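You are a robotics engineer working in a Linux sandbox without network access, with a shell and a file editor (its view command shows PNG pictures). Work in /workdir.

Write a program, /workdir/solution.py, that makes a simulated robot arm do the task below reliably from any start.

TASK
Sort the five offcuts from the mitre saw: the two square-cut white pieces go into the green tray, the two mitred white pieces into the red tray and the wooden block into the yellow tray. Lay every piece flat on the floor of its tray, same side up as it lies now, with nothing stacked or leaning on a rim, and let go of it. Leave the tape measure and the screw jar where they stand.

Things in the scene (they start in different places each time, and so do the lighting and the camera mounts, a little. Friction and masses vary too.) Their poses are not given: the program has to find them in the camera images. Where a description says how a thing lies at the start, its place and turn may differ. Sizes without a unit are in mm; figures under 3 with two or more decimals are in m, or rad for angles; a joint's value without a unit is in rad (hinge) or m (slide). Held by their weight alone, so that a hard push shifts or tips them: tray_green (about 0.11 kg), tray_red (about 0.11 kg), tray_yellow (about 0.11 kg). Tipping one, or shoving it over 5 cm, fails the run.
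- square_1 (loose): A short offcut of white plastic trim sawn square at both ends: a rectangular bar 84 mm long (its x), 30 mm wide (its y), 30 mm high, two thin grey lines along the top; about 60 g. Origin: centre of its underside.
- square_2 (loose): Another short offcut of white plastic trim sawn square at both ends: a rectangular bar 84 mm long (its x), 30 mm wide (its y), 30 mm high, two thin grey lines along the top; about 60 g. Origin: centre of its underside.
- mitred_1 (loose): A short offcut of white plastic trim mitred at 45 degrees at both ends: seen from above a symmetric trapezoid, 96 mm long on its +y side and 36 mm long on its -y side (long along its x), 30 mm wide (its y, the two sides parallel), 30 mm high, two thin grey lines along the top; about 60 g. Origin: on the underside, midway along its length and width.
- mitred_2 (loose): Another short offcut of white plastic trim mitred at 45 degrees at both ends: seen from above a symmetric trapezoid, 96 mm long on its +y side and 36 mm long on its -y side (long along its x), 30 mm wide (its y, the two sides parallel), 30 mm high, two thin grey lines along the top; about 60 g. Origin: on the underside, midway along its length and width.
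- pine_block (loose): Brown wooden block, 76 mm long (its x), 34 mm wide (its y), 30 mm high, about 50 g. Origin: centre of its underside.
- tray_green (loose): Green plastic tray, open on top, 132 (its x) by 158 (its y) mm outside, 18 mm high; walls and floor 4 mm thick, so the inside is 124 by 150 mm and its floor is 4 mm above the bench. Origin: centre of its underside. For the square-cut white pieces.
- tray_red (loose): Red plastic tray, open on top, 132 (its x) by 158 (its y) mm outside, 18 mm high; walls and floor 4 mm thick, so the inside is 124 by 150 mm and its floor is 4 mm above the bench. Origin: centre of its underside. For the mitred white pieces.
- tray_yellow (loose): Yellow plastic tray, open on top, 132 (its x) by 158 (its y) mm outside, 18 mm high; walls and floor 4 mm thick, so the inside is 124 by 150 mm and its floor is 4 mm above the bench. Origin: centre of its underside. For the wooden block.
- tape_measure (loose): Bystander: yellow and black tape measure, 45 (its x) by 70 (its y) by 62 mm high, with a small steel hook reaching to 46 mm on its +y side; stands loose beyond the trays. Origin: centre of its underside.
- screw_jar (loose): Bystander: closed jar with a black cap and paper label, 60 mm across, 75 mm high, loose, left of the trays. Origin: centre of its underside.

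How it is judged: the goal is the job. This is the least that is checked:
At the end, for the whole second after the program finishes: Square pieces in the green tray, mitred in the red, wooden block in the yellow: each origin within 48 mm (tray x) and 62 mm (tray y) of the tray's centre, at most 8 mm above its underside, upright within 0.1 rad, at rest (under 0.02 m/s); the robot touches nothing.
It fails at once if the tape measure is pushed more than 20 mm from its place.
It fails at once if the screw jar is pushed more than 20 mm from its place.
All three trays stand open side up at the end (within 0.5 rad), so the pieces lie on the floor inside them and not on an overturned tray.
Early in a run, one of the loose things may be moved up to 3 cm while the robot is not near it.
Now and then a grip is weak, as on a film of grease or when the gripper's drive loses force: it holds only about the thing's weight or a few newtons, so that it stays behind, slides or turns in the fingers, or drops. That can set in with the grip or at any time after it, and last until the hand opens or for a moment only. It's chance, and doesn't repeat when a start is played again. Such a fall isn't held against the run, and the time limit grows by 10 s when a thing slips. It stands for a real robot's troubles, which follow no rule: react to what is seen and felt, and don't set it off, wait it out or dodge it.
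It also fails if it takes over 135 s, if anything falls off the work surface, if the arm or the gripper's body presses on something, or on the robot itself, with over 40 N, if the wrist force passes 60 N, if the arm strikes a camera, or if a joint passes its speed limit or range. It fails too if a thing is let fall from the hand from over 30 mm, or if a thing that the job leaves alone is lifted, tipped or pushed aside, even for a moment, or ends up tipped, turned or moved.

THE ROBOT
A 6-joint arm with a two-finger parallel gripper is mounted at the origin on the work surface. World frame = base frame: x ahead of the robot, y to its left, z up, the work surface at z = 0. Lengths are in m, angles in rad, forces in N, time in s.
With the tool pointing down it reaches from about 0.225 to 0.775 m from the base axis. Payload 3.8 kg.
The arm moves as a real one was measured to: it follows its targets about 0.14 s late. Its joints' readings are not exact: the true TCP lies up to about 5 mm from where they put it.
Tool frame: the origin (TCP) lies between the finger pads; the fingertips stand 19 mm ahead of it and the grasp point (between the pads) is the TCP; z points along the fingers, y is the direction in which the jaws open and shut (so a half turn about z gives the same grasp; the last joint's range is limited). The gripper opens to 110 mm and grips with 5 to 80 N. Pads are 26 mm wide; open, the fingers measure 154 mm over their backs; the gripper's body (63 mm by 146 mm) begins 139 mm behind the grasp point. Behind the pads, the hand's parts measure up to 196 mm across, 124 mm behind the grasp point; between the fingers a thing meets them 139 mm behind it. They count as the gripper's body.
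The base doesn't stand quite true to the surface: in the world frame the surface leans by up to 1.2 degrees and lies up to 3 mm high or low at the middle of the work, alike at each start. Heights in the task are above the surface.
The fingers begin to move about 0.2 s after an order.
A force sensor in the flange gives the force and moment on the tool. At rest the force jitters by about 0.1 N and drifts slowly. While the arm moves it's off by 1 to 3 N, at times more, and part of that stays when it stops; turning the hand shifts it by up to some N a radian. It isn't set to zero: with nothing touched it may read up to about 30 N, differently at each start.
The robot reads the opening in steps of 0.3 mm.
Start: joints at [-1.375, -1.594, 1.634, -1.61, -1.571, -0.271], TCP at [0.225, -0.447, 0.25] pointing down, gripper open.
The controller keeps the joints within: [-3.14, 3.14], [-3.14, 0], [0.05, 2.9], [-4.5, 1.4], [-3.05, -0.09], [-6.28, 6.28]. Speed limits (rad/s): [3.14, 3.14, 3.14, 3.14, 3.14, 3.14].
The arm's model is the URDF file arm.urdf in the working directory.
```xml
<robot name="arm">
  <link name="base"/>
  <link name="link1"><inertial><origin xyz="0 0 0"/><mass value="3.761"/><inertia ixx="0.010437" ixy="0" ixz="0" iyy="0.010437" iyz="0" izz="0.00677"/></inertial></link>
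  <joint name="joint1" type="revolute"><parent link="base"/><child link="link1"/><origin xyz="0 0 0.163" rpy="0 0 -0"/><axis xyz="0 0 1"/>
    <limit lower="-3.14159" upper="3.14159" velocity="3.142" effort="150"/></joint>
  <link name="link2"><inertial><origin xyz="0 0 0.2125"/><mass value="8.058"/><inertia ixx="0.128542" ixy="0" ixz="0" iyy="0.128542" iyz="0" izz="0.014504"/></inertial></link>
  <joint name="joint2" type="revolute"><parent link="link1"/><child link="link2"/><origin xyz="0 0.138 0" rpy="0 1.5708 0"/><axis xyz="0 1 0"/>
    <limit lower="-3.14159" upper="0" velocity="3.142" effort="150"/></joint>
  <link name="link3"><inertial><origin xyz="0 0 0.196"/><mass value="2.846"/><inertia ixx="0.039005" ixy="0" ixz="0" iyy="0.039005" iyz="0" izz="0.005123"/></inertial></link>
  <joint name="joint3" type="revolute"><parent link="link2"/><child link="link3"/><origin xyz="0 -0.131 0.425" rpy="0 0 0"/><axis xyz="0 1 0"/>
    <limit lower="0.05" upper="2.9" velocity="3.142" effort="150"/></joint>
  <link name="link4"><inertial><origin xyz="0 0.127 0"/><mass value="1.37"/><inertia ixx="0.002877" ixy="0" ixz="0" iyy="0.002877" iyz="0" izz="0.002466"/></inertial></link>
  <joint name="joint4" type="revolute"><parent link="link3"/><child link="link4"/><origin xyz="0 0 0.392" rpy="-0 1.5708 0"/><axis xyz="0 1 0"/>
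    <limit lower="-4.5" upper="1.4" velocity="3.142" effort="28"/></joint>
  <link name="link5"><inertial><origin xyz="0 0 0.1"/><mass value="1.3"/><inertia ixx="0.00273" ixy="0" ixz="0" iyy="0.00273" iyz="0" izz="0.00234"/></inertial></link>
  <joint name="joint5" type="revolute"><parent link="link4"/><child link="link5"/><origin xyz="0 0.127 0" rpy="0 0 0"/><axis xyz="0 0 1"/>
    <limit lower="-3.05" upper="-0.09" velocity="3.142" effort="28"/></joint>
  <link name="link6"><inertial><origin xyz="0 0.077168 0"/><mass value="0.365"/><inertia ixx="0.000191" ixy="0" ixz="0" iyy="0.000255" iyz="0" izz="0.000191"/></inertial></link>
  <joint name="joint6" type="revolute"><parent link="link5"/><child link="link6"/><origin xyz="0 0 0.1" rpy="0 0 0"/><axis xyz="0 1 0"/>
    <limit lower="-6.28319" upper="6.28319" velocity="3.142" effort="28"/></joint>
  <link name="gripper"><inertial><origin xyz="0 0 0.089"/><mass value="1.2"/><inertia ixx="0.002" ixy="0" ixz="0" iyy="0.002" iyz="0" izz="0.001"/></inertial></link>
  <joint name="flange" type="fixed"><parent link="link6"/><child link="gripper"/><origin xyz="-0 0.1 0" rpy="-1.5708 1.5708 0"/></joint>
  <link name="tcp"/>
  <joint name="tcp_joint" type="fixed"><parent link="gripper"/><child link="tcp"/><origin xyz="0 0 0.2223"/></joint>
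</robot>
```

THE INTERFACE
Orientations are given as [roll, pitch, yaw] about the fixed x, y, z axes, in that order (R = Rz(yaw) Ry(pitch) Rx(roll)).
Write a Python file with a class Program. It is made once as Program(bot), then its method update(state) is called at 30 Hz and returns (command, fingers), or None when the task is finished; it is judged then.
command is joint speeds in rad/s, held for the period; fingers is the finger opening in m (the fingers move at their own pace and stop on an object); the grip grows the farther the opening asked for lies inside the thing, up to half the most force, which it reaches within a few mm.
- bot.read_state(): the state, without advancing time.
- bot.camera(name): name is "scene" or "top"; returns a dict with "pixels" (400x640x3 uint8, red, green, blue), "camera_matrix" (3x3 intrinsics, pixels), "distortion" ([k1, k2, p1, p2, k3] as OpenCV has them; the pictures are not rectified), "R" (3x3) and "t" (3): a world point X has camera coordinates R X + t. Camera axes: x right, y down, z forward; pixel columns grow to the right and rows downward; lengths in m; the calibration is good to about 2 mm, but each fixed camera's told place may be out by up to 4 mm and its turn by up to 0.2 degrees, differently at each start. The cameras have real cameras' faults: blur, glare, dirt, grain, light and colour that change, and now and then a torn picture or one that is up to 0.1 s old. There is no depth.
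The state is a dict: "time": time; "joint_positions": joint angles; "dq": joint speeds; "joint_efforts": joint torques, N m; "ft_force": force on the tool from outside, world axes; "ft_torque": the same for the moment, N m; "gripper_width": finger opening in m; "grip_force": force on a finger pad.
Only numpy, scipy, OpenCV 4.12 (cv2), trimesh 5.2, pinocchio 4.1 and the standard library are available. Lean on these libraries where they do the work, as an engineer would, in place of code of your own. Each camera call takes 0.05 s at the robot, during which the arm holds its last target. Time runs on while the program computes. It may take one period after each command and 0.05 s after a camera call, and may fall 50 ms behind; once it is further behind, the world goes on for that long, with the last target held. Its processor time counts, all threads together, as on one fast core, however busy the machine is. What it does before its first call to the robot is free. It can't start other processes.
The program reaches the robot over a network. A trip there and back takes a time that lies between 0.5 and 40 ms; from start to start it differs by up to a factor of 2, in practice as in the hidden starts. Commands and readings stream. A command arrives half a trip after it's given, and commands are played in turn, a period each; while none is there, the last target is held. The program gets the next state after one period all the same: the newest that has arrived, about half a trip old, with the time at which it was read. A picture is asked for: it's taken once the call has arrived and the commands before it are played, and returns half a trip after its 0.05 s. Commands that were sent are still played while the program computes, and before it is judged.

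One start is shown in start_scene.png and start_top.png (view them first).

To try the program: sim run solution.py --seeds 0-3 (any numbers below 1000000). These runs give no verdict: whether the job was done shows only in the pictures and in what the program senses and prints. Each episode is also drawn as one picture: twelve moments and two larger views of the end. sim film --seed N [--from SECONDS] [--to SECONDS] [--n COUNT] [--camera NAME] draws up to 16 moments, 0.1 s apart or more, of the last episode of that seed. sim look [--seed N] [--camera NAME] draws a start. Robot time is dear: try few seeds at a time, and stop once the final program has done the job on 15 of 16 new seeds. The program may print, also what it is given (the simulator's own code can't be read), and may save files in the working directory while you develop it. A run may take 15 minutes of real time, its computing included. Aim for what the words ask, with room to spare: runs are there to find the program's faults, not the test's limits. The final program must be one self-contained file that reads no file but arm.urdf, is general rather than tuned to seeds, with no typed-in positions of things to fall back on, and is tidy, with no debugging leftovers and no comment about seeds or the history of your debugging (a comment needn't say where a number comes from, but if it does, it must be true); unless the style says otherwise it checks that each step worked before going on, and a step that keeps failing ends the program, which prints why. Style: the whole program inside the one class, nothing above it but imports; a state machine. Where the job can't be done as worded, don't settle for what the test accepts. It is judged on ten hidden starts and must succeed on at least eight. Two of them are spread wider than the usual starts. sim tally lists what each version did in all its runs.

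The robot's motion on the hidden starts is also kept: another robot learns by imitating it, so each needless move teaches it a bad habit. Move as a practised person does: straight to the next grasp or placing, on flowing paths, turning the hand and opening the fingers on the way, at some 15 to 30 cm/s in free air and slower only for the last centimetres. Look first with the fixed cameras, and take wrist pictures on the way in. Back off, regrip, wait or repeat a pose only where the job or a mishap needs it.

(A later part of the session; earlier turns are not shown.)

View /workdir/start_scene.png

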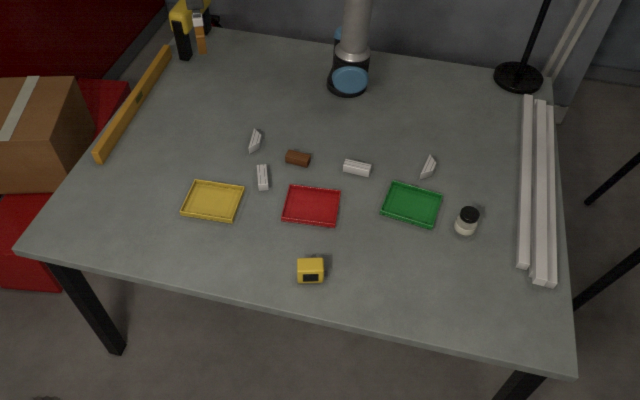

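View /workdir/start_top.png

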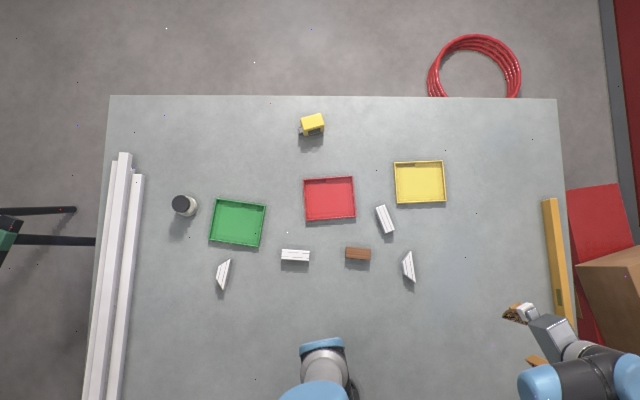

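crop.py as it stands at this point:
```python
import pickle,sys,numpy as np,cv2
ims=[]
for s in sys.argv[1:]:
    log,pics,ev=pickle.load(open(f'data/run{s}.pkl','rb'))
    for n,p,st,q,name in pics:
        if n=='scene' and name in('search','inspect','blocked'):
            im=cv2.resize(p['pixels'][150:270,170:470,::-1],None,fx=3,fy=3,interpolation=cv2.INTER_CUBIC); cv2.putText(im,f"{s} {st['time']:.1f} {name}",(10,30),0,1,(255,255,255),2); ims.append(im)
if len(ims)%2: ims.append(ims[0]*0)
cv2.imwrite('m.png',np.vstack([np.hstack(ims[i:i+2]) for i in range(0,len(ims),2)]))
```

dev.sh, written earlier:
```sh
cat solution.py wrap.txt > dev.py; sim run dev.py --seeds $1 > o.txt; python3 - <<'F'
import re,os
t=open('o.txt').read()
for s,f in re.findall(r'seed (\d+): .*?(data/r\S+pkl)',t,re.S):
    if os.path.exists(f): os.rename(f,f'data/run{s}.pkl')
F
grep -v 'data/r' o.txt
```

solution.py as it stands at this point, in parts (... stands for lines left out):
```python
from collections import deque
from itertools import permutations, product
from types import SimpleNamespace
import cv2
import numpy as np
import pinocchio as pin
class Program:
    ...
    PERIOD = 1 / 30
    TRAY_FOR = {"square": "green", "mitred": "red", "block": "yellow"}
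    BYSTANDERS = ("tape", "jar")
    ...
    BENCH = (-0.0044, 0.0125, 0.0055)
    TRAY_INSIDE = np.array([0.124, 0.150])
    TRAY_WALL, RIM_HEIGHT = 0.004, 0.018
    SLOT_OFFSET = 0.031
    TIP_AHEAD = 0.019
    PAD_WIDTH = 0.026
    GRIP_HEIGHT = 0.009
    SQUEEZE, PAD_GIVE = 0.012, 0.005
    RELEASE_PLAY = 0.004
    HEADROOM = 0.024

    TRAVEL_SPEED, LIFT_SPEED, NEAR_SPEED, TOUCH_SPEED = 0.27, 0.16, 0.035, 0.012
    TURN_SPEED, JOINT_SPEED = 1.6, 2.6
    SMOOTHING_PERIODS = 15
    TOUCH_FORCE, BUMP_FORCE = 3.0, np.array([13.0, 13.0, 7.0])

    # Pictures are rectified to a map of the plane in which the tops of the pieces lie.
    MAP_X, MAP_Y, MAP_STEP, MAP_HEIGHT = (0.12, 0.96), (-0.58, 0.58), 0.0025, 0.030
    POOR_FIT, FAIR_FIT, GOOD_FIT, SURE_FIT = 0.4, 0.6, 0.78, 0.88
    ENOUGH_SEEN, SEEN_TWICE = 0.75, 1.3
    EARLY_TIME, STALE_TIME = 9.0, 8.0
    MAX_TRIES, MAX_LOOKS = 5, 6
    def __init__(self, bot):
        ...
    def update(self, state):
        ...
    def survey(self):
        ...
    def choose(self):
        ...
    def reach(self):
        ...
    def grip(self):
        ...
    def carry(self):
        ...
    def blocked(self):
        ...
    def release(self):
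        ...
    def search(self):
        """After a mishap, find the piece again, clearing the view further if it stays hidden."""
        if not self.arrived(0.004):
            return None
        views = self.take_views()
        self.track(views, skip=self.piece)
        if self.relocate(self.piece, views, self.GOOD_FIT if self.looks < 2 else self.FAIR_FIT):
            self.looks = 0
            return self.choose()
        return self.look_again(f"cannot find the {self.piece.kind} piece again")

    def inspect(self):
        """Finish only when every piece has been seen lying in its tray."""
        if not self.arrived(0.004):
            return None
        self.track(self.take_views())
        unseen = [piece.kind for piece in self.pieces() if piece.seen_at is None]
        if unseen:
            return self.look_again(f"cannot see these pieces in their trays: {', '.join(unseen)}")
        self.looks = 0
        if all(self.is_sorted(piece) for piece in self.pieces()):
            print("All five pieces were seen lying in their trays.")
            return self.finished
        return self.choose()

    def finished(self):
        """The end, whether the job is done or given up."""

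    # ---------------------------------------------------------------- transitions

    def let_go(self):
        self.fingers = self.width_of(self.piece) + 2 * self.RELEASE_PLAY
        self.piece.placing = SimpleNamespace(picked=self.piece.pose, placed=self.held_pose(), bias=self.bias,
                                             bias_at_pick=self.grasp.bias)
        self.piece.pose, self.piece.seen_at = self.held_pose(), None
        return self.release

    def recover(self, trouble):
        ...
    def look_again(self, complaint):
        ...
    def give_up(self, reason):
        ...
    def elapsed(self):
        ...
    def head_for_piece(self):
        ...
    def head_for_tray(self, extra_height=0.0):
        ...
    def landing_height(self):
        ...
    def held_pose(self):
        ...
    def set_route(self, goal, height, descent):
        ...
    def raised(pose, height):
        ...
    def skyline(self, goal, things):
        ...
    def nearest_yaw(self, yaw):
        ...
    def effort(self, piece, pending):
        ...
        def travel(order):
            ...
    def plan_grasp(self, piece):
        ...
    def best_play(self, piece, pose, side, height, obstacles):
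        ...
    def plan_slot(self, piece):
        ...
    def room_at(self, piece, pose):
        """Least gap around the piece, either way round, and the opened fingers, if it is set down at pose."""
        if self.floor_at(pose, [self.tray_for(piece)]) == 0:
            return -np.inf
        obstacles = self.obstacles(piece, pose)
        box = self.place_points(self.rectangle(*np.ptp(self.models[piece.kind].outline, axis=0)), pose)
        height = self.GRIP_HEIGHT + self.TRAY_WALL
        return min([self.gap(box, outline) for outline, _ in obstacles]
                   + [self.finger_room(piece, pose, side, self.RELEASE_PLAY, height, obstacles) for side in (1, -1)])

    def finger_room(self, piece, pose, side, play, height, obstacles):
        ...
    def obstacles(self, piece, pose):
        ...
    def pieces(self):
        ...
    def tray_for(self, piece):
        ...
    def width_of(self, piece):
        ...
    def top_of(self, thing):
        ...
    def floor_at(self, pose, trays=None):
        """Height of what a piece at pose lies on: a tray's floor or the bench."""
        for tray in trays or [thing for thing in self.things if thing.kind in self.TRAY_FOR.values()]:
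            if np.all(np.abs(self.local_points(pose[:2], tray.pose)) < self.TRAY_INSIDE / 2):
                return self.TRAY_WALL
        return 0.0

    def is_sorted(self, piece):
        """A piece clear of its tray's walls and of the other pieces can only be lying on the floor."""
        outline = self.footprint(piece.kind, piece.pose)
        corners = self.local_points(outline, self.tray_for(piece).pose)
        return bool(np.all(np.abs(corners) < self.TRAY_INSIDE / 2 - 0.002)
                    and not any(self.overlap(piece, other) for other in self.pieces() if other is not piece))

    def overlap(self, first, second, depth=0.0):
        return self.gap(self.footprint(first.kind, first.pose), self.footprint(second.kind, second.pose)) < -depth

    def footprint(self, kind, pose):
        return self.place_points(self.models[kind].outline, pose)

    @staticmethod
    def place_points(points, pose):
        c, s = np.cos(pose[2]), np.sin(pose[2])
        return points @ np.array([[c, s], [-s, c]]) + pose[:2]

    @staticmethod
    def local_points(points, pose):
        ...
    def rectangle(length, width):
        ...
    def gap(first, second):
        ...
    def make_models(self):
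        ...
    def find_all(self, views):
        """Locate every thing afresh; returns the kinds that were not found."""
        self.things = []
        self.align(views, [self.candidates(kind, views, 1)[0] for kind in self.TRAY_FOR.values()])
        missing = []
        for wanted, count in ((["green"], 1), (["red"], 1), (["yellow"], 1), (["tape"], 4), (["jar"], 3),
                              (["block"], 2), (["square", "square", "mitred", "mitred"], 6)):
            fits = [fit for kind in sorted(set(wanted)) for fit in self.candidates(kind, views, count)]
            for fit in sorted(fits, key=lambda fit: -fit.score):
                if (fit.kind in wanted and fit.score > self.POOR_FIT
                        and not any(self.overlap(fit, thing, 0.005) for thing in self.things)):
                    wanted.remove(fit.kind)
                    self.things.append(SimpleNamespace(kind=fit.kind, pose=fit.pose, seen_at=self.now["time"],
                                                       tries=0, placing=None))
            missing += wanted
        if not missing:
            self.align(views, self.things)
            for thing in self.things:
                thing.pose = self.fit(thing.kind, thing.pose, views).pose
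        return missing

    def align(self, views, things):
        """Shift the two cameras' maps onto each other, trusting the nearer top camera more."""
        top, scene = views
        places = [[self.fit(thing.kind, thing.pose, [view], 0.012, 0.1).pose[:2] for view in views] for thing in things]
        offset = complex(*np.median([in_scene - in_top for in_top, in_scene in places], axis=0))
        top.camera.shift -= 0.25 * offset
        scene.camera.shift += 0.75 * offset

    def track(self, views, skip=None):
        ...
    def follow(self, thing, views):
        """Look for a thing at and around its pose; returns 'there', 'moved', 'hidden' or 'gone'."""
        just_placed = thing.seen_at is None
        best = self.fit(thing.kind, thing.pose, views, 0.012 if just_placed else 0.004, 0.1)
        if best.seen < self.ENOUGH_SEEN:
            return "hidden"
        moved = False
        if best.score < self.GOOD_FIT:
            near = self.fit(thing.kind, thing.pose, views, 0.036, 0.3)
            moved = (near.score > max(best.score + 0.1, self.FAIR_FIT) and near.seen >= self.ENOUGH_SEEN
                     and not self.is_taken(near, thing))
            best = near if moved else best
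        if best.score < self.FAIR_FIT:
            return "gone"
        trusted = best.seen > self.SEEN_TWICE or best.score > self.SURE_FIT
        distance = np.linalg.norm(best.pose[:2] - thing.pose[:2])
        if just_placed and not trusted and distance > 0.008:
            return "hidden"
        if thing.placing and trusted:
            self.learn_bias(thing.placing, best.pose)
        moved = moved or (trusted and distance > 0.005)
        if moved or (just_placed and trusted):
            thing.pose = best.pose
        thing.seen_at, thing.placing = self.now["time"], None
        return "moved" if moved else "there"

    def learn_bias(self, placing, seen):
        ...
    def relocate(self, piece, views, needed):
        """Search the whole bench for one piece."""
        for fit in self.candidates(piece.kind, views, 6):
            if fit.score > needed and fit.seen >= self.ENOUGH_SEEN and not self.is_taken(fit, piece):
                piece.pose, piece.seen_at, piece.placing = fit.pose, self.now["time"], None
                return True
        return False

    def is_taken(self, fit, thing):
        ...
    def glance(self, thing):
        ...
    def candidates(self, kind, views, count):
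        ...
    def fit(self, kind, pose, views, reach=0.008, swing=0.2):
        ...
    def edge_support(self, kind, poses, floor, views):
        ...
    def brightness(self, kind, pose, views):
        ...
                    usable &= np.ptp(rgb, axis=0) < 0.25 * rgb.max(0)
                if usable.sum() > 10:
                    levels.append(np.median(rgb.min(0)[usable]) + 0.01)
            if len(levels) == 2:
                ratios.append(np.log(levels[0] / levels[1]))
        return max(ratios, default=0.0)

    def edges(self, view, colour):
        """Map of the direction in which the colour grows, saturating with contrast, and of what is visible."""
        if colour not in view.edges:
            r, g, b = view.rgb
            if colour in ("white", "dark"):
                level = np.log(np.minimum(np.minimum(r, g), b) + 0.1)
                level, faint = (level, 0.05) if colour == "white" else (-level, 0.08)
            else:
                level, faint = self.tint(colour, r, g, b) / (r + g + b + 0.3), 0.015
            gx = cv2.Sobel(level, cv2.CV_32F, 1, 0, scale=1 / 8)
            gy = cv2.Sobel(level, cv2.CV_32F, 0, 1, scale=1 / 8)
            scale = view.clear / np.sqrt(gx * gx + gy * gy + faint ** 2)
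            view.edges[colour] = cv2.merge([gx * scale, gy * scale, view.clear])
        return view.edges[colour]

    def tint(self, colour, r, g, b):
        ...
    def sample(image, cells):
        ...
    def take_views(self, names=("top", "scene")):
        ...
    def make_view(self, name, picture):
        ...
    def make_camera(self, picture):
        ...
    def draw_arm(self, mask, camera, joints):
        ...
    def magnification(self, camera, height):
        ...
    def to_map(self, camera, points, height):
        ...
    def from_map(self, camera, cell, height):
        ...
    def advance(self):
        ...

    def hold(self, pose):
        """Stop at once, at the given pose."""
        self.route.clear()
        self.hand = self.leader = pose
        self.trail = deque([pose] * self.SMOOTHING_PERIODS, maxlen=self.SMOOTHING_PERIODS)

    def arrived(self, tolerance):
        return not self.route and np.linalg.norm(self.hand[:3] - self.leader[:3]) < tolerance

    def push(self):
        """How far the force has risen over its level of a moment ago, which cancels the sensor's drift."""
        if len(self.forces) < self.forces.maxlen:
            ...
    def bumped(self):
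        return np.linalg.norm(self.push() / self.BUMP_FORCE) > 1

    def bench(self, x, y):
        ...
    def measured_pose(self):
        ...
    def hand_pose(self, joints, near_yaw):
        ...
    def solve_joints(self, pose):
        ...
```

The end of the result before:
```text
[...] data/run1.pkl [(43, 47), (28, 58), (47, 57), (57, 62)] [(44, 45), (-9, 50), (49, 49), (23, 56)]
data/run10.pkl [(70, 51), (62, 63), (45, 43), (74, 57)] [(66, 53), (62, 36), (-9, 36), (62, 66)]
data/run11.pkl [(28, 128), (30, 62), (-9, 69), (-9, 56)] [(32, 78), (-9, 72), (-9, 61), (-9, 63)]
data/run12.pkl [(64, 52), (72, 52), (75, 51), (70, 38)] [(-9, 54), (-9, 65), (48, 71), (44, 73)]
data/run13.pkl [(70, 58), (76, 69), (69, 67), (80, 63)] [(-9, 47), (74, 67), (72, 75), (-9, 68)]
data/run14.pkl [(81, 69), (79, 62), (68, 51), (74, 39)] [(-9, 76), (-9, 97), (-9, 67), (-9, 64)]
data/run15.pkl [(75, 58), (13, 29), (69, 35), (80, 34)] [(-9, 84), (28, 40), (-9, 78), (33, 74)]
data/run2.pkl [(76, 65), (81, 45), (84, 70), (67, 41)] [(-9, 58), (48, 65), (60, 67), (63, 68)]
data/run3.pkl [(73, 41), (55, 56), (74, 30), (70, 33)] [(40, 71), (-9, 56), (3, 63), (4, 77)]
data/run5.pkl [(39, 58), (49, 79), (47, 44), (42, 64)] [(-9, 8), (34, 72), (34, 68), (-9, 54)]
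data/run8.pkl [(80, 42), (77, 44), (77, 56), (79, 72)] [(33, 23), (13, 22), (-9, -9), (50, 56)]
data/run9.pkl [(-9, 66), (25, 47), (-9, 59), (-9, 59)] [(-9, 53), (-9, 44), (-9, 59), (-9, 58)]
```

```bash
cd /workdir; python3 - <<'E'
s=open('solution.py').read()
def rep(a,b,n=1):
    global s
    assert s.count(a)==n,(a,s.count(a)); s=s.replace(a,b)
def between(a,b,new):
    global s
    i=s.index(a); j=s.index(b,i); s=s[:i]+new+s[j:]
between("    def is_sorted","    def overlap",'''    def is_sorted(self, piece):
        """A piece clear of its tray's walls and of the other pieces can only be lying on the floor.

        One that fell there needs more room, since leaning sideways swings its top away from what it leans on.
        A fallen block is always laid anew: only its width in the fingers tells whether it has rolled.
        """
        if piece.fallen and piece.kind == "block":
            return False
        outline = self.place_points(self.models[piece.kind].outline * ([1.1, 2] if piece.fallen else 1), piece.pose)
        corners = self.local_points(outline, self.tray_for(piece).pose)
        return bool(np.all(np.abs(corners) < self.TRAY_INSIDE / 2 - 0.002)
                    and all(self.gap(outline, self.footprint(other.kind, other.pose)) > 0
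                            for other in self.pieces() if other is not piece))

''')
rep("tries=0, placing=None))","tries=0, placing=None, fallen=False, disturbed=False))")
rep("""        self.piece.pose, self.piece.seen_at = self.held_pose(), None
""","""        self.piece.pose, self.piece.seen_at, self.piece.fallen = self.held_pose(), None, False
""")
rep('''        """Search the whole bench for one piece."""''','''        """Search the whole bench for one piece, and note whether it has got away from where it was."""''')
rep("""                piece.pose, piece.seen_at, piece.placing = fit.pose""","""                if np.linalg.norm(fit.pose[:2] - piece.pose[:2]) > 0.015:
                    piece.fallen = piece.disturbed = True
                piece.pose, piece.seen_at, piece.placing = fit.pose""")
between("        self.track(self.take_views())\n        unseen","    def finished",'''        views = self.take_views()
        self.track(views)
        unseen = [piece.kind for piece in self.pieces() if piece.seen_at is None]
        if unseen:
            return self.look_again(f"cannot see these pieces in their trays: {', '.join(unseen)}")
        if not all(self.is_sorted(piece) for piece in self.pieces()):
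            self.looks = 0
            return self.choose()
        for piece in self.pieces():
            if piece.disturbed and piece.kind != "block" and not any(self.shows_lines(piece, view) for view in views):
                return self.look_again(f"a {piece.kind} piece that fell shows no lines on top, so it has rolled over")
        print("All five pieces were seen lying in their trays.")
        return self.finished

''')
rep("    def edges(self",'''    def shows_lines(self, piece, view):
        """Whether the middle of a white piece's top is flanked by its two grey lines."""
        pose = self.fit(piece.kind, piece.pose, [view], 0.004, 0.1).pose
        grid = np.linspace(-0.016, 0.016, 13) + 1j * np.linspace(-0.008, 0.008, 17)[:, None]
        cells = self.to_map(view.camera, complex(*pose[:2]) + np.exp(1j * pose[2]) * grid, self.top_of(piece))
        profile = self.sample(view.rgb[1], cells).mean(1)
        lines = max(profile[:6].min(), profile[11:].min())
        return self.sample(view.clear, cells).min() > 0.9 and profile[6:11].max() > 1.018 * lines

    def edges(self''')
rep("0.012 if just_placed else 0.004, 0.1)","0.020 if just_placed else 0.004, 0.1)")
rep("""        return np.linalg.norm(self.push() / self.BUMP_FORCE) > 1""","""        sideways, upward = np.linalg.norm(self.push()[:2]), self.push()[2]
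        return sideways > self.SIDE_BUMP_FORCE or upward > self.BUMP_FORCE""")
rep("TOUCH_FORCE, BUMP_FORCE = 3.0, np.array([13.0, 13.0, 7.0])","TOUCH_FORCE, BUMP_FORCE, SIDE_BUMP_FORCE = 3.0, 7.0, 13.0")
rep("""        height = self.GRIP_HEIGHT + self.TRAY_WALL
        return min(""","""        height = self.TRAY_WALL + self.GRIP_HEIGHT
        return min(""")
open('solution.py','w').write(s)
E
awk 'length>120' solution.py; sed -n 1,345p solution.py
```

```text
from collections import deque
from itertools import permutations, product
from types import SimpleNamespace

import cv2
import numpy as np
import pinocchio as pin


class Program:
    """Sorts the offcuts into their trays.

    States: survey -> choose -> reach -> grip -> carry -> release -> choose ... -> inspect.
    A mishap leads to search, which finds the piece again and goes back to choose.
    Each state is a method that runs once a period and returns the next state, or None to stay.

    A thing's pose is (x, y, yaw). The hand's pose is (x, y, fingertip height, yaw), pointing down.
    All heights are above the bench.
    """

    PERIOD = 1 / 30
    TRAY_FOR = {"square": "green", "mitred": "red", "block": "yellow"}
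    BYSTANDERS = ("tape", "jar")

    # The bench is z = a + b x + c y in the base frame, as measured by touching it with the fingertips.
    BENCH = (-0.0044, 0.0125, 0.0055)
    TRAY_INSIDE = np.array([0.124, 0.150])
    TRAY_WALL, RIM_HEIGHT = 0.004, 0.018
    SLOT_OFFSET = 0.031

    TIP_AHEAD = 0.019
    PAD_WIDTH = 0.026
    GRIP_HEIGHT = 0.009
    SQUEEZE, PAD_GIVE = 0.012, 0.005
    RELEASE_PLAY = 0.004
    HEADROOM = 0.024

    TRAVEL_SPEED, LIFT_SPEED, NEAR_SPEED, TOUCH_SPEED = 0.27, 0.16, 0.035, 0.012
    TURN_SPEED, JOINT_SPEED = 1.6, 2.6
    SMOOTHING_PERIODS = 15
    TOUCH_FORCE, BUMP_FORCE, SIDE_BUMP_FORCE = 3.0, 7.0, 13.0

    # Pictures are rectified to a map of the plane in which the tops of the pieces lie.
    MAP_X, MAP_Y, MAP_STEP, MAP_HEIGHT = (0.12, 0.96), (-0.58, 0.58), 0.0025, 0.030
    POOR_FIT, FAIR_FIT, GOOD_FIT, SURE_FIT = 0.4, 0.6, 0.78, 0.88
    ENOUGH_SEEN, SEEN_TWICE = 0.75, 1.3
    EARLY_TIME, STALE_TIME = 9.0, 8.0
    MAX_TRIES, MAX_LOOKS = 5, 6

    def __init__(self, bot):
        cv2.setNumThreads(1)
        self.arm = pin.buildModelFromUrdf("arm.urdf")
        self.arm_data = self.arm.createData()
        self.tcp = self.arm.getFrameId("tcp")
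        self.models = self.make_models()
        self.weights = np.hanning(self.SMOOTHING_PERIODS + 2)[1:-1]
        self.weights /= self.weights.sum()
        self.cameras = {}
        self.things = []
        self.piece = None
        self.route = deque()
        self.forces = deque(maxlen=14)
        self.looks = 0
        self.bias = np.zeros(2)
        self.bias_equations = [np.c_[0.5 * np.eye(2), np.zeros(2)]]
        self.bot = bot
        self.now = bot.read_state()
        self.joints = np.array(self.now["joint_positions"])
        self.home = self.hand_pose(self.joints, 0.0)
        self.hold(self.home)
        self.fingers = self.now["gripper_width"]
        self.state, self.ticks, self.entered = self.survey, 0, self.now["time"]

    def update(self, state):
        self.now = state
        self.forces.append(state["ft_force"])
        following = self.state()
        self.ticks += 1
        if following is not None:
            self.state, self.ticks, self.entered = following, 0, state["time"]
            self.forces.clear()
        if self.state == self.finished:
            return None
        return self.advance(), self.fingers

    # ---------------------------------------------------------------- states

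    def survey(self):
        """Find everything while the arm still stands clear of both cameras."""
        missing = self.find_all(self.take_views())
        if not missing:
            return self.choose()
        if self.ticks + 1 >= self.MAX_LOOKS:
            return self.give_up(f"cannot find: {', '.join(missing)}")

    def choose(self):
        """Set off for the next piece, or withdraw when none is left."""
        pending = [piece for piece in self.pieces() if not self.is_sorted(piece)]
        if not pending:
            self.route = deque([(self.raised(self.leader, 0.11), self.LIFT_SPEED)])
            return self.inspect
        self.piece = min(pending, key=lambda piece: self.effort(piece, pending))
        if self.plan_slot(self.piece).room < 0.002:
            tray = self.tray_for(self.piece)
            self.piece = next((other for other in self.pieces()
                               if other is not self.piece and self.overlap(other, tray)), self.piece)
        self.piece.tries += 1
        if self.piece.tries > self.MAX_TRIES:
            return self.give_up(f"the {self.piece.kind} piece is not in its tray after {self.MAX_TRIES} tries")
        self.head_for_piece()
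        return self.reach

    def reach(self):
        """Move to the piece, setting the fingers on the way."""
        if self.hand[2] > self.MAP_HEIGHT:
            self.fingers = self.grasp.opening
        if self.bumped():
            self.hold(self.measured_pose())
            return self.recover("the fingers met something on the way to")
        if self.glance(self.piece):
            self.head_for_piece()
        if self.arrived(0.002):
            self.fingers = self.width_of(self.piece) - self.SQUEEZE
            return self.grip

    def grip(self):
        """Look around while the fingers close; go on once they hold something of the right width."""
        if self.ticks == 0:
            self.track(self.take_views(), skip=self.piece)
            return None
        error = self.now["gripper_width"] - self.width_of(self.piece)
        if -self.PAD_GIVE < error < 0.002 and self.now["grip_force"] > 10:
            self.head_for_tray()
            return self.carry
        if self.elapsed() > 0.9:
            self.fingers = self.grasp.opening
            return self.recover("no firm grip on")

    def carry(self):
        """Take the piece to its tray and lower it until it is felt to touch."""
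        if self.now["gripper_width"] < self.width_of(self.piece) - self.PAD_GIVE and self.now["grip_force"] < 0.5:
            return self.recover("lost hold of")
        pose = self.measured_pose()
        if pose[2] < self.landing_height() + 0.007 and self.push()[2] > self.TOUCH_FORCE:
            self.hold(pose)
            return self.let_go()
        if self.bumped():
            self.hold(pose)
            return self.blocked
        if self.arrived(0.0005):
            return self.let_go()
        if self.glance(self.tray_for(self.piece)):
            self.head_for_tray()

    def blocked(self):
        """The piece met something early: either its place is not free, or it hangs low in the fingers."""
        self.track(self.take_views(), skip=self.piece)
        if self.hand[2] < self.landing_height() + 0.032 and self.room_at(self.piece, self.held_pose()) > 0:
            return self.let_go()
        self.piece.tries += 1
        if self.piece.tries > self.MAX_TRIES:
            return self.give_up(f"the way into the tray stays blocked for the {self.piece.kind} piece")
        self.head_for_tray(extra_height=0.03)
        return self.carry

    def release(self):
        """Look around while the fingers open; go on once they are off the piece."""
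        if self.ticks == 0:
            self.track(self.take_views(), skip=self.piece)
        elif self.now["gripper_width"] > self.width_of(self.piece) + 0.002 and self.now["grip_force"] < 1:
            return self.choose()
        elif self.elapsed() > 2.0:
            return self.give_up("the fingers do not open")

    def search(self):
        """After a mishap, find the piece again, clearing the view further if it stays hidden."""
        if not self.arrived(0.004):
            return None
        views = self.take_views()
        self.track(views, skip=self.piece)
        if self.relocate(self.piece, views, self.GOOD_FIT if self.looks < 2 else self.FAIR_FIT):
            self.looks = 0
            return self.choose()
        return self.look_again(f"cannot find the {self.piece.kind} piece again")

    def inspect(self):
        """Finish only when every piece has been seen lying in its tray."""
        if not self.arrived(0.004):
            return None
        views = self.take_views()
        self.track(views)
        unseen = [piece.kind for piece in self.pieces() if piece.seen_at is None]
        if unseen:
            return self.look_again(f"cannot see these pieces in their trays: {', '.join(unseen)}")
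        if not all(self.is_sorted(piece) for piece in self.pieces()):
            self.looks = 0
            return self.choose()
        for piece in self.pieces():
            if piece.disturbed and piece.kind != "block" and not any(self.shows_lines(piece, view) for view in views):
                return self.look_again(f"a {piece.kind} piece that fell shows no lines on top, so it has rolled over")
        print("All five pieces were seen lying in their trays.")
        return self.finished

    def finished(self):
        """The end, whether the job is done or given up."""

    # ---------------------------------------------------------------- transitions

    def let_go(self):
        self.fingers = self.width_of(self.piece) + 2 * self.RELEASE_PLAY
        self.piece.placing = SimpleNamespace(picked=self.piece.pose, placed=self.held_pose(), bias=self.bias,
                                             bias_at_pick=self.grasp.bias)
        self.piece.pose, self.piece.seen_at, self.piece.fallen = self.held_pose(), None, False
        return self.release

    def recover(self, trouble):
        """Lift the hand to where the scene camera sees past it, and look for the piece."""
        print(f"{self.now['time']:.1f} s: {trouble} the {self.piece.kind} piece")
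        self.piece.seen_at = self.piece.placing = None
        lookout = self.raised(self.leader, 0.13)
        lookout[0] = min(lookout[0], self.hand[0])
        self.route = deque([(lookout, self.LIFT_SPEED)])
        return self.search

    def look_again(self, complaint):
        """Allow two looks from each place: here, drawn back towards the base, and the start pose."""
        self.looks += 1
        if self.looks >= self.MAX_LOOKS:
            return self.give_up(complaint)
        if self.looks in (2, 4):
            place = 0.3 * self.hand[:2] / np.linalg.norm(self.hand[:2]) if self.looks == 2 else self.home[:2]
            self.route = deque([(np.r_[place, 0.18, self.hand[3]], self.TRAVEL_SPEED)])
        return None

    def give_up(self, reason):
        print(f"Stopped: {reason}.")
        return self.finished

    def elapsed(self):
        return self.now["time"] - self.entered

    # ---------------------------------------------------------------- planning

    def head_for_piece(self):
        """After a mishap the piece may not lie as it seems to, so the slow part of the descent starts above it."""
        self.grasp = self.plan_grasp(self.piece)
        goal = self.grasp.pose
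        slow_from = goal[2] + (0.040 if self.piece.tries > 1 else 0.008)
        height = max(self.skyline(goal, self.things) + self.HEADROOM, slow_from + 0.015)
        self.set_route(goal, height, [(slow_from, self.LIFT_SPEED), (goal[2], self.NEAR_SPEED)])

    def head_for_tray(self, extra_height=0.0):
        slot, landing = self.plan_slot(self.piece).pose, self.landing_height()
        yaw = self.nearest_yaw(slot[2])
        offset = self.place_points(self.grasp.along, (0, 0, yaw + self.grasp.twist))
        goal = np.r_[slot[:2] + offset - self.bias, landing - 0.004, yaw]
        others = [thing for thing in self.things if thing is not self.piece]
        height = self.skyline(goal, others) + self.HEADROOM + self.grasp.hang + extra_height
        self.set_route(goal, height, [(landing + 0.018, self.LIFT_SPEED), (landing + 0.003, self.NEAR_SPEED),
                                      (goal[2], self.TOUCH_SPEED)])

    def landing_height(self):
        return self.TRAY_WALL + self.grasp.hang

    def held_pose(self):
        hand = np.r_[self.hand[:2] + self.bias, self.hand[3] + self.grasp.twist]
        return np.r_[self.place_points(-self.grasp.along, hand), hand[2]]

    def set_route(self, goal, height, descent):
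        """Up to the travel height, across, and down through the (height, speed) steps of the descent."""
        self.goal = goal
        self.glanced = False
        self.route = deque([(self.raised(self.leader, height), self.LIFT_SPEED),
                            (self.raised(goal, height), self.TRAVEL_SPEED)])
        self.route.extend((np.r_[goal[:2], level, goal[3]], speed) for level, speed in descent)

    @staticmethod
    def raised(pose, height):
        return np.r_[pose[:2], max(pose[2], height), pose[3]]

    def skyline(self, goal, things):
        """Height of the tallest thing near the straight way to the goal."""
        way = np.linspace(self.leader[:2], goal[:2], 30)
        tallest = self.RIM_HEIGHT
        for thing in things:
            outline = np.float32(self.footprint(thing.kind, thing.pose))
            if max(cv2.pointPolygonTest(outline, tuple(point), True) for point in way) > -0.07:
                tallest = max(tallest, self.top_of(thing))
        return tallest

    def nearest_yaw(self, yaw):
        """The equivalent hand yaw that takes least turning and keeps the last joint well in range."""
        yaw = self.hand[3] + (yaw - self.hand[3] + np.pi / 2) % np.pi - np.pi / 2
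        wound = yaw - self.home[3]
        return yaw - np.pi * np.sign(wound) if abs(wound) > 3.5 else yaw

    def effort(self, piece, pending):
        """Empty travel if this piece goes next; a hemmed-in piece waits, and one that had a mishap comes first."""
        def travel(order):
            starts = [self.hand] + [self.tray_for(each).pose for each in order]
            return sum(np.linalg.norm(each.pose[:2] - start[:2]) for start, each in zip(starts, order))

        shortest = min(travel((piece, *rest)) for rest in permutations(each for each in pending if each is not piece))
        return shortest + 60 * max(0.0, 0.011 - self.plan_grasp(piece).room) - (piece.tries > 0)

    def plan_grasp(self, piece):
        """Grip low across the middle; where that is too tight, off the middle or above the rims."""
        floor = self.floor_at(piece.pose)
        obstacles = self.obstacles(piece, piece.pose)
        slide = 0.006 if piece.kind == "mitred" else 0.015
        best = None
        for height, along in product((floor + self.GRIP_HEIGHT, self.RIM_HEIGHT + 0.003), (0.0, slide, -slide)):
            pose = np.r_[self.place_points(np.array([along, 0]), piece.pose), piece.pose[2]]
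            (left, left_room), (right, right_room) = (self.best_play(piece, pose, side, height, obstacles)
                                                      for side in (1, -1))
            room = min(left_room, right_room)
            if best is None or room > best.room + 0.002:
                centre = self.place_points(np.array([0, (left - right) / 2]), pose)
                yaw = self.nearest_yaw(pose[2])
                best = SimpleNamespace(pose=np.r_[centre - self.bias, height, yaw], room=room, bias=self.bias,
                                       opening=self.width_of(piece) + left + right, twist=pose[2] - yaw,
                                       along=np.array([along, 0]), hang=height - floor)
            if best.room > 0.004:
                break
        return best

    def best_play(self, piece, pose, side, height, obstacles):
        """How far to hold a finger off the piece so that it is midway to what lies beside it, and the room left."""
        rooms = {play: min(play, self.finger_room(piece, pose, side, play, height, obstacles))
                 for play in np.linspace(0.005, 0.015, 6)}
        return max(rooms.items(), key=lambda item: item[1])

    def plan_slot(self, piece):
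        """A place in the piece's tray: pairs lie side by side, unless something is in the way."""
        tray = self.tray_for(piece)
        alone = sum(other.kind == piece.kind for other in self.pieces()) == 1
        usual = [(0, 0, 0)] if alone else [(0, self.SLOT_OFFSET, 0), (0, -self.SLOT_OFFSET, 0)]
        spare = [(0, y, 0) for y in np.linspace(-0.048, 0.048, 13)] + [(x, 0, np.pi / 2) for x in (-0.034, 0.034)]
        for options in (usual, usual + spare):
            poses = [np.r_[self.place_points(np.array(option[:2]), tray.pose), tray.pose[2] + option[2]]
                     for option in options]
            slots = [SimpleNamespace(pose=pose, room=self.room_at(piece, pose)) for pose in poses]
            best = max(slots, key=lambda slot: min(slot.room, 0.009)
                       - 0.001 * np.linalg.norm(slot.pose[:2] - piece.pose[:2]))
            if best.room > 0.004:
```

```bash
cd /workdir; python3 - <<'E'
s=open('solution.py').read()
def rep(a,b,n=1):
    global s
    assert s.count(a)==n,(a,s.count(a)); s=s.replace(a,b)
rep('''        if self.now["gripper_width"] < self.width_of(self.piece) - self.PAD_GIVE and self.now["grip_force"] < 0.5:
            return self.recover("lost hold of")
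        pose = self.measured_pose()
''','''        pose = self.measured_pose()
        if self.now["gripper_width"] < self.width_of(self.piece) - 0.002 and self.now["grip_force"] < 0.5:
            self.fingers = self.width_of(self.piece) + 2 * self.RELEASE_PLAY
            self.stop_sinking(pose[2])
            return self.recover("lost hold of")
''')
rep("    def arrived(self",'''    def stop_sinking(self, height):
        """Stop going down at once, leaving any sideways motion to run out smoothly."""
        self.leader = self.raised(self.leader, height)
        self.trail = deque((self.raised(pose, height) for pose in self.trail), maxlen=self.SMOOTHING_PERIODS)

    def arrived(self''')
rep("self.hand[2] > self.MAP_HEIGHT","self.hand[2] > self.models[self.piece.kind].top")
i=s.index("    def choose(self)"); j=s.index("    def reach(self)"); ch=s[i:j]; s=s[:i]+s[j:]
ch=ch.replace("< 0.002:\n","< 0.002:  # Whatever takes up its place has to be moved first.\n")
rep("    def let_go(self):\n",ch+"    def let_go(self):\n")
rep("""    States: survey -> choose -> reach -> grip -> carry -> release -> choose ... -> inspect.
    A mishap leads to search, which finds the piece again and goes back to choose.
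""","""    States: survey, then reach -> grip -> carry -> release for each piece, then inspect -> finished.
    A missed or lost piece leads to search, and an early touch while carrying to blocked.
""")
rep("        self.piece = None\n","        self.piece = self.grasp = self.goal = None\n        self.glanced = False\n")
rep("""        self.bias = np.zeros(2)
        self.bias_equations = [np.c_[0.5 * np.eye(2), np.zeros(2)]]
""","""        self.bias = np.zeros(2)  # A place as the cameras see it, less the same place as the arm reckons it.
        self.bias_equations = [np.c_[0.5 * np.eye(2), np.zeros(2)]]  # A weak prior that the bias is zero.
""")
rep("""                    self.things.append(SimpleNamespace(kind=fit.kind, pose=fit.pose, seen_at=self.now["time"],
                                                       tries=0, placing=None, fallen=False, disturbed=False))
""","""                    self.things.append(self.make_thing(fit))
""")
rep("    def align(self",'''    def make_thing(self, fit):
        return SimpleNamespace(
            kind=fit.kind,
            pose=fit.pose,
            seen_at=self.now["time"],  # None while the pose has yet to be confirmed by a picture
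            tries=0,
            placing=None,  # how it was picked and placed, until it has been seen in the tray
            fallen=False,  # it lies where it fell
            ever_fallen=False)

    def align(self''')
s=s.replace("piece.disturbed","piece.ever_fallen")
rep('''            if piece.ever_fallen and piece.kind != "block" and not any(self.shows_lines(piece, view) for view in views):
                return self.look_again(f"a {piece.kind} piece that fell shows no lines on top, so it has rolled over")''',
'''            doubtful = piece.ever_fallen and self.models[piece.kind].colour == "white"
            if doubtful and not any(self.shows_lines(piece, view) for view in views):
                return self.look_again(f"a {piece.kind} piece fell and shows no lines on top; it may have rolled over")''')
rep("    POOR_FIT,","    # A fit scores up to 1; how much of an outline is seen counts in whole views.\n    POOR_FIT,")
rep("    EARLY_TIME, STALE_TIME =","    # A sighting is checked again on the way in if it dates from early in the run or has gone stale.\n    EARLY_TIME, STALE_TIME =")
rep("    GRIP_HEIGHT = 0.009\n","    GRIP_HEIGHT = 0.009  # of the fingertips above the piece's underside\n")
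rep("    HEADROOM = 0.024\n","    HEADROOM = 0.024  # over the things passed on the way\n")
open('solution.py','w').write(s)
E
awk 'length>120' solution.py
sed 's/CASELIST/[(0,0,0.8,0),None,(0,-0.072,0,0),None,(0,0.054,0,0)]/' wrapS.txt > wrap.txt; bash dev.sh 5| grep -v "there fresh"; python3 crop.py 5; cp wrap0.txt wrap.txt
```

View /workdir/m.png

```text
seed 5: ran (45.5 s, 0.74 s of it while the program computed)
  peaks (forces smoothed over 0.04 s; joint_speed as a share of its limit): {'wrist_N': 11.0, 'joint_speed': 0.5}
  printed:
    0.0 reach block [ 310.9 -280.7  100.8] room 15 open 64
       STAGED (0, 0, 0.8, 0)
    6.2 s: staged drop of the block piece
    6.2 search
       7.0 search mitred moved fresh=False d=[ 19.  -12.5   0.7] sc 0.91 seen 0.95 bias [0. 0.]
       relocate block True [ 310.9 -280.7  100.8] [643.2 -36.7  41.4]
    7.0 reach block [643.2 -36.7  41.4] room 15 open 64
    11.2 release at [643.5 -34.1] above 0.4 push [0. 0. 0.] grip 40-40 w 31.9-31.9
    11.4 reach mitred [507.9   1.3 100. ] room 15 open 60
    16.1 release at [604.4 236.2] above 1.2 push [0. 0. 0.] grip 40-40 w 27.7-27.7
    16.3 reach square [517.4 110.8  16.4] room 15 open 60
       STAGED (0, -0.072, 0, 0)
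    21.9 s: staged drop of the square piece
    21.9 search
       relocate square True [517.4 110.8  16.4] [ 641.4 -342.9   -2.1]
    22.8 reach square [ 641.4 -342.9   -2.1] room 15 open 60
    26.4 release at [ 643.8 -322.1] above 8.4 push [0. 0. 0.] grip 40-40 w 27.7-27.7
    26.7 reach mitred [ 518.9 -216.2   80. ] room 15 open 60
    32.3 release at [613.5 297.8] above 1.2 push [0. 0. 0.] grip 40-40 w 27.7-27.7
    32.6 reach square [356.4 311.8  66.5] room 15 open 60
       STAGED (0, 0.054, 0, 0)
    39.1 s: staged drop of the square piece
    39.1 search
       relocate square True [356.4 311.8  66.5] [ 645.7 -272.2   -3.6]
    39.9 inspect
    Stopped: a square piece fell and shows no lines on top; it may have rolled over.
    44.1 finished
seed 5 drawn, picture: /workdir/pics/film_31_5.png
1 run
```

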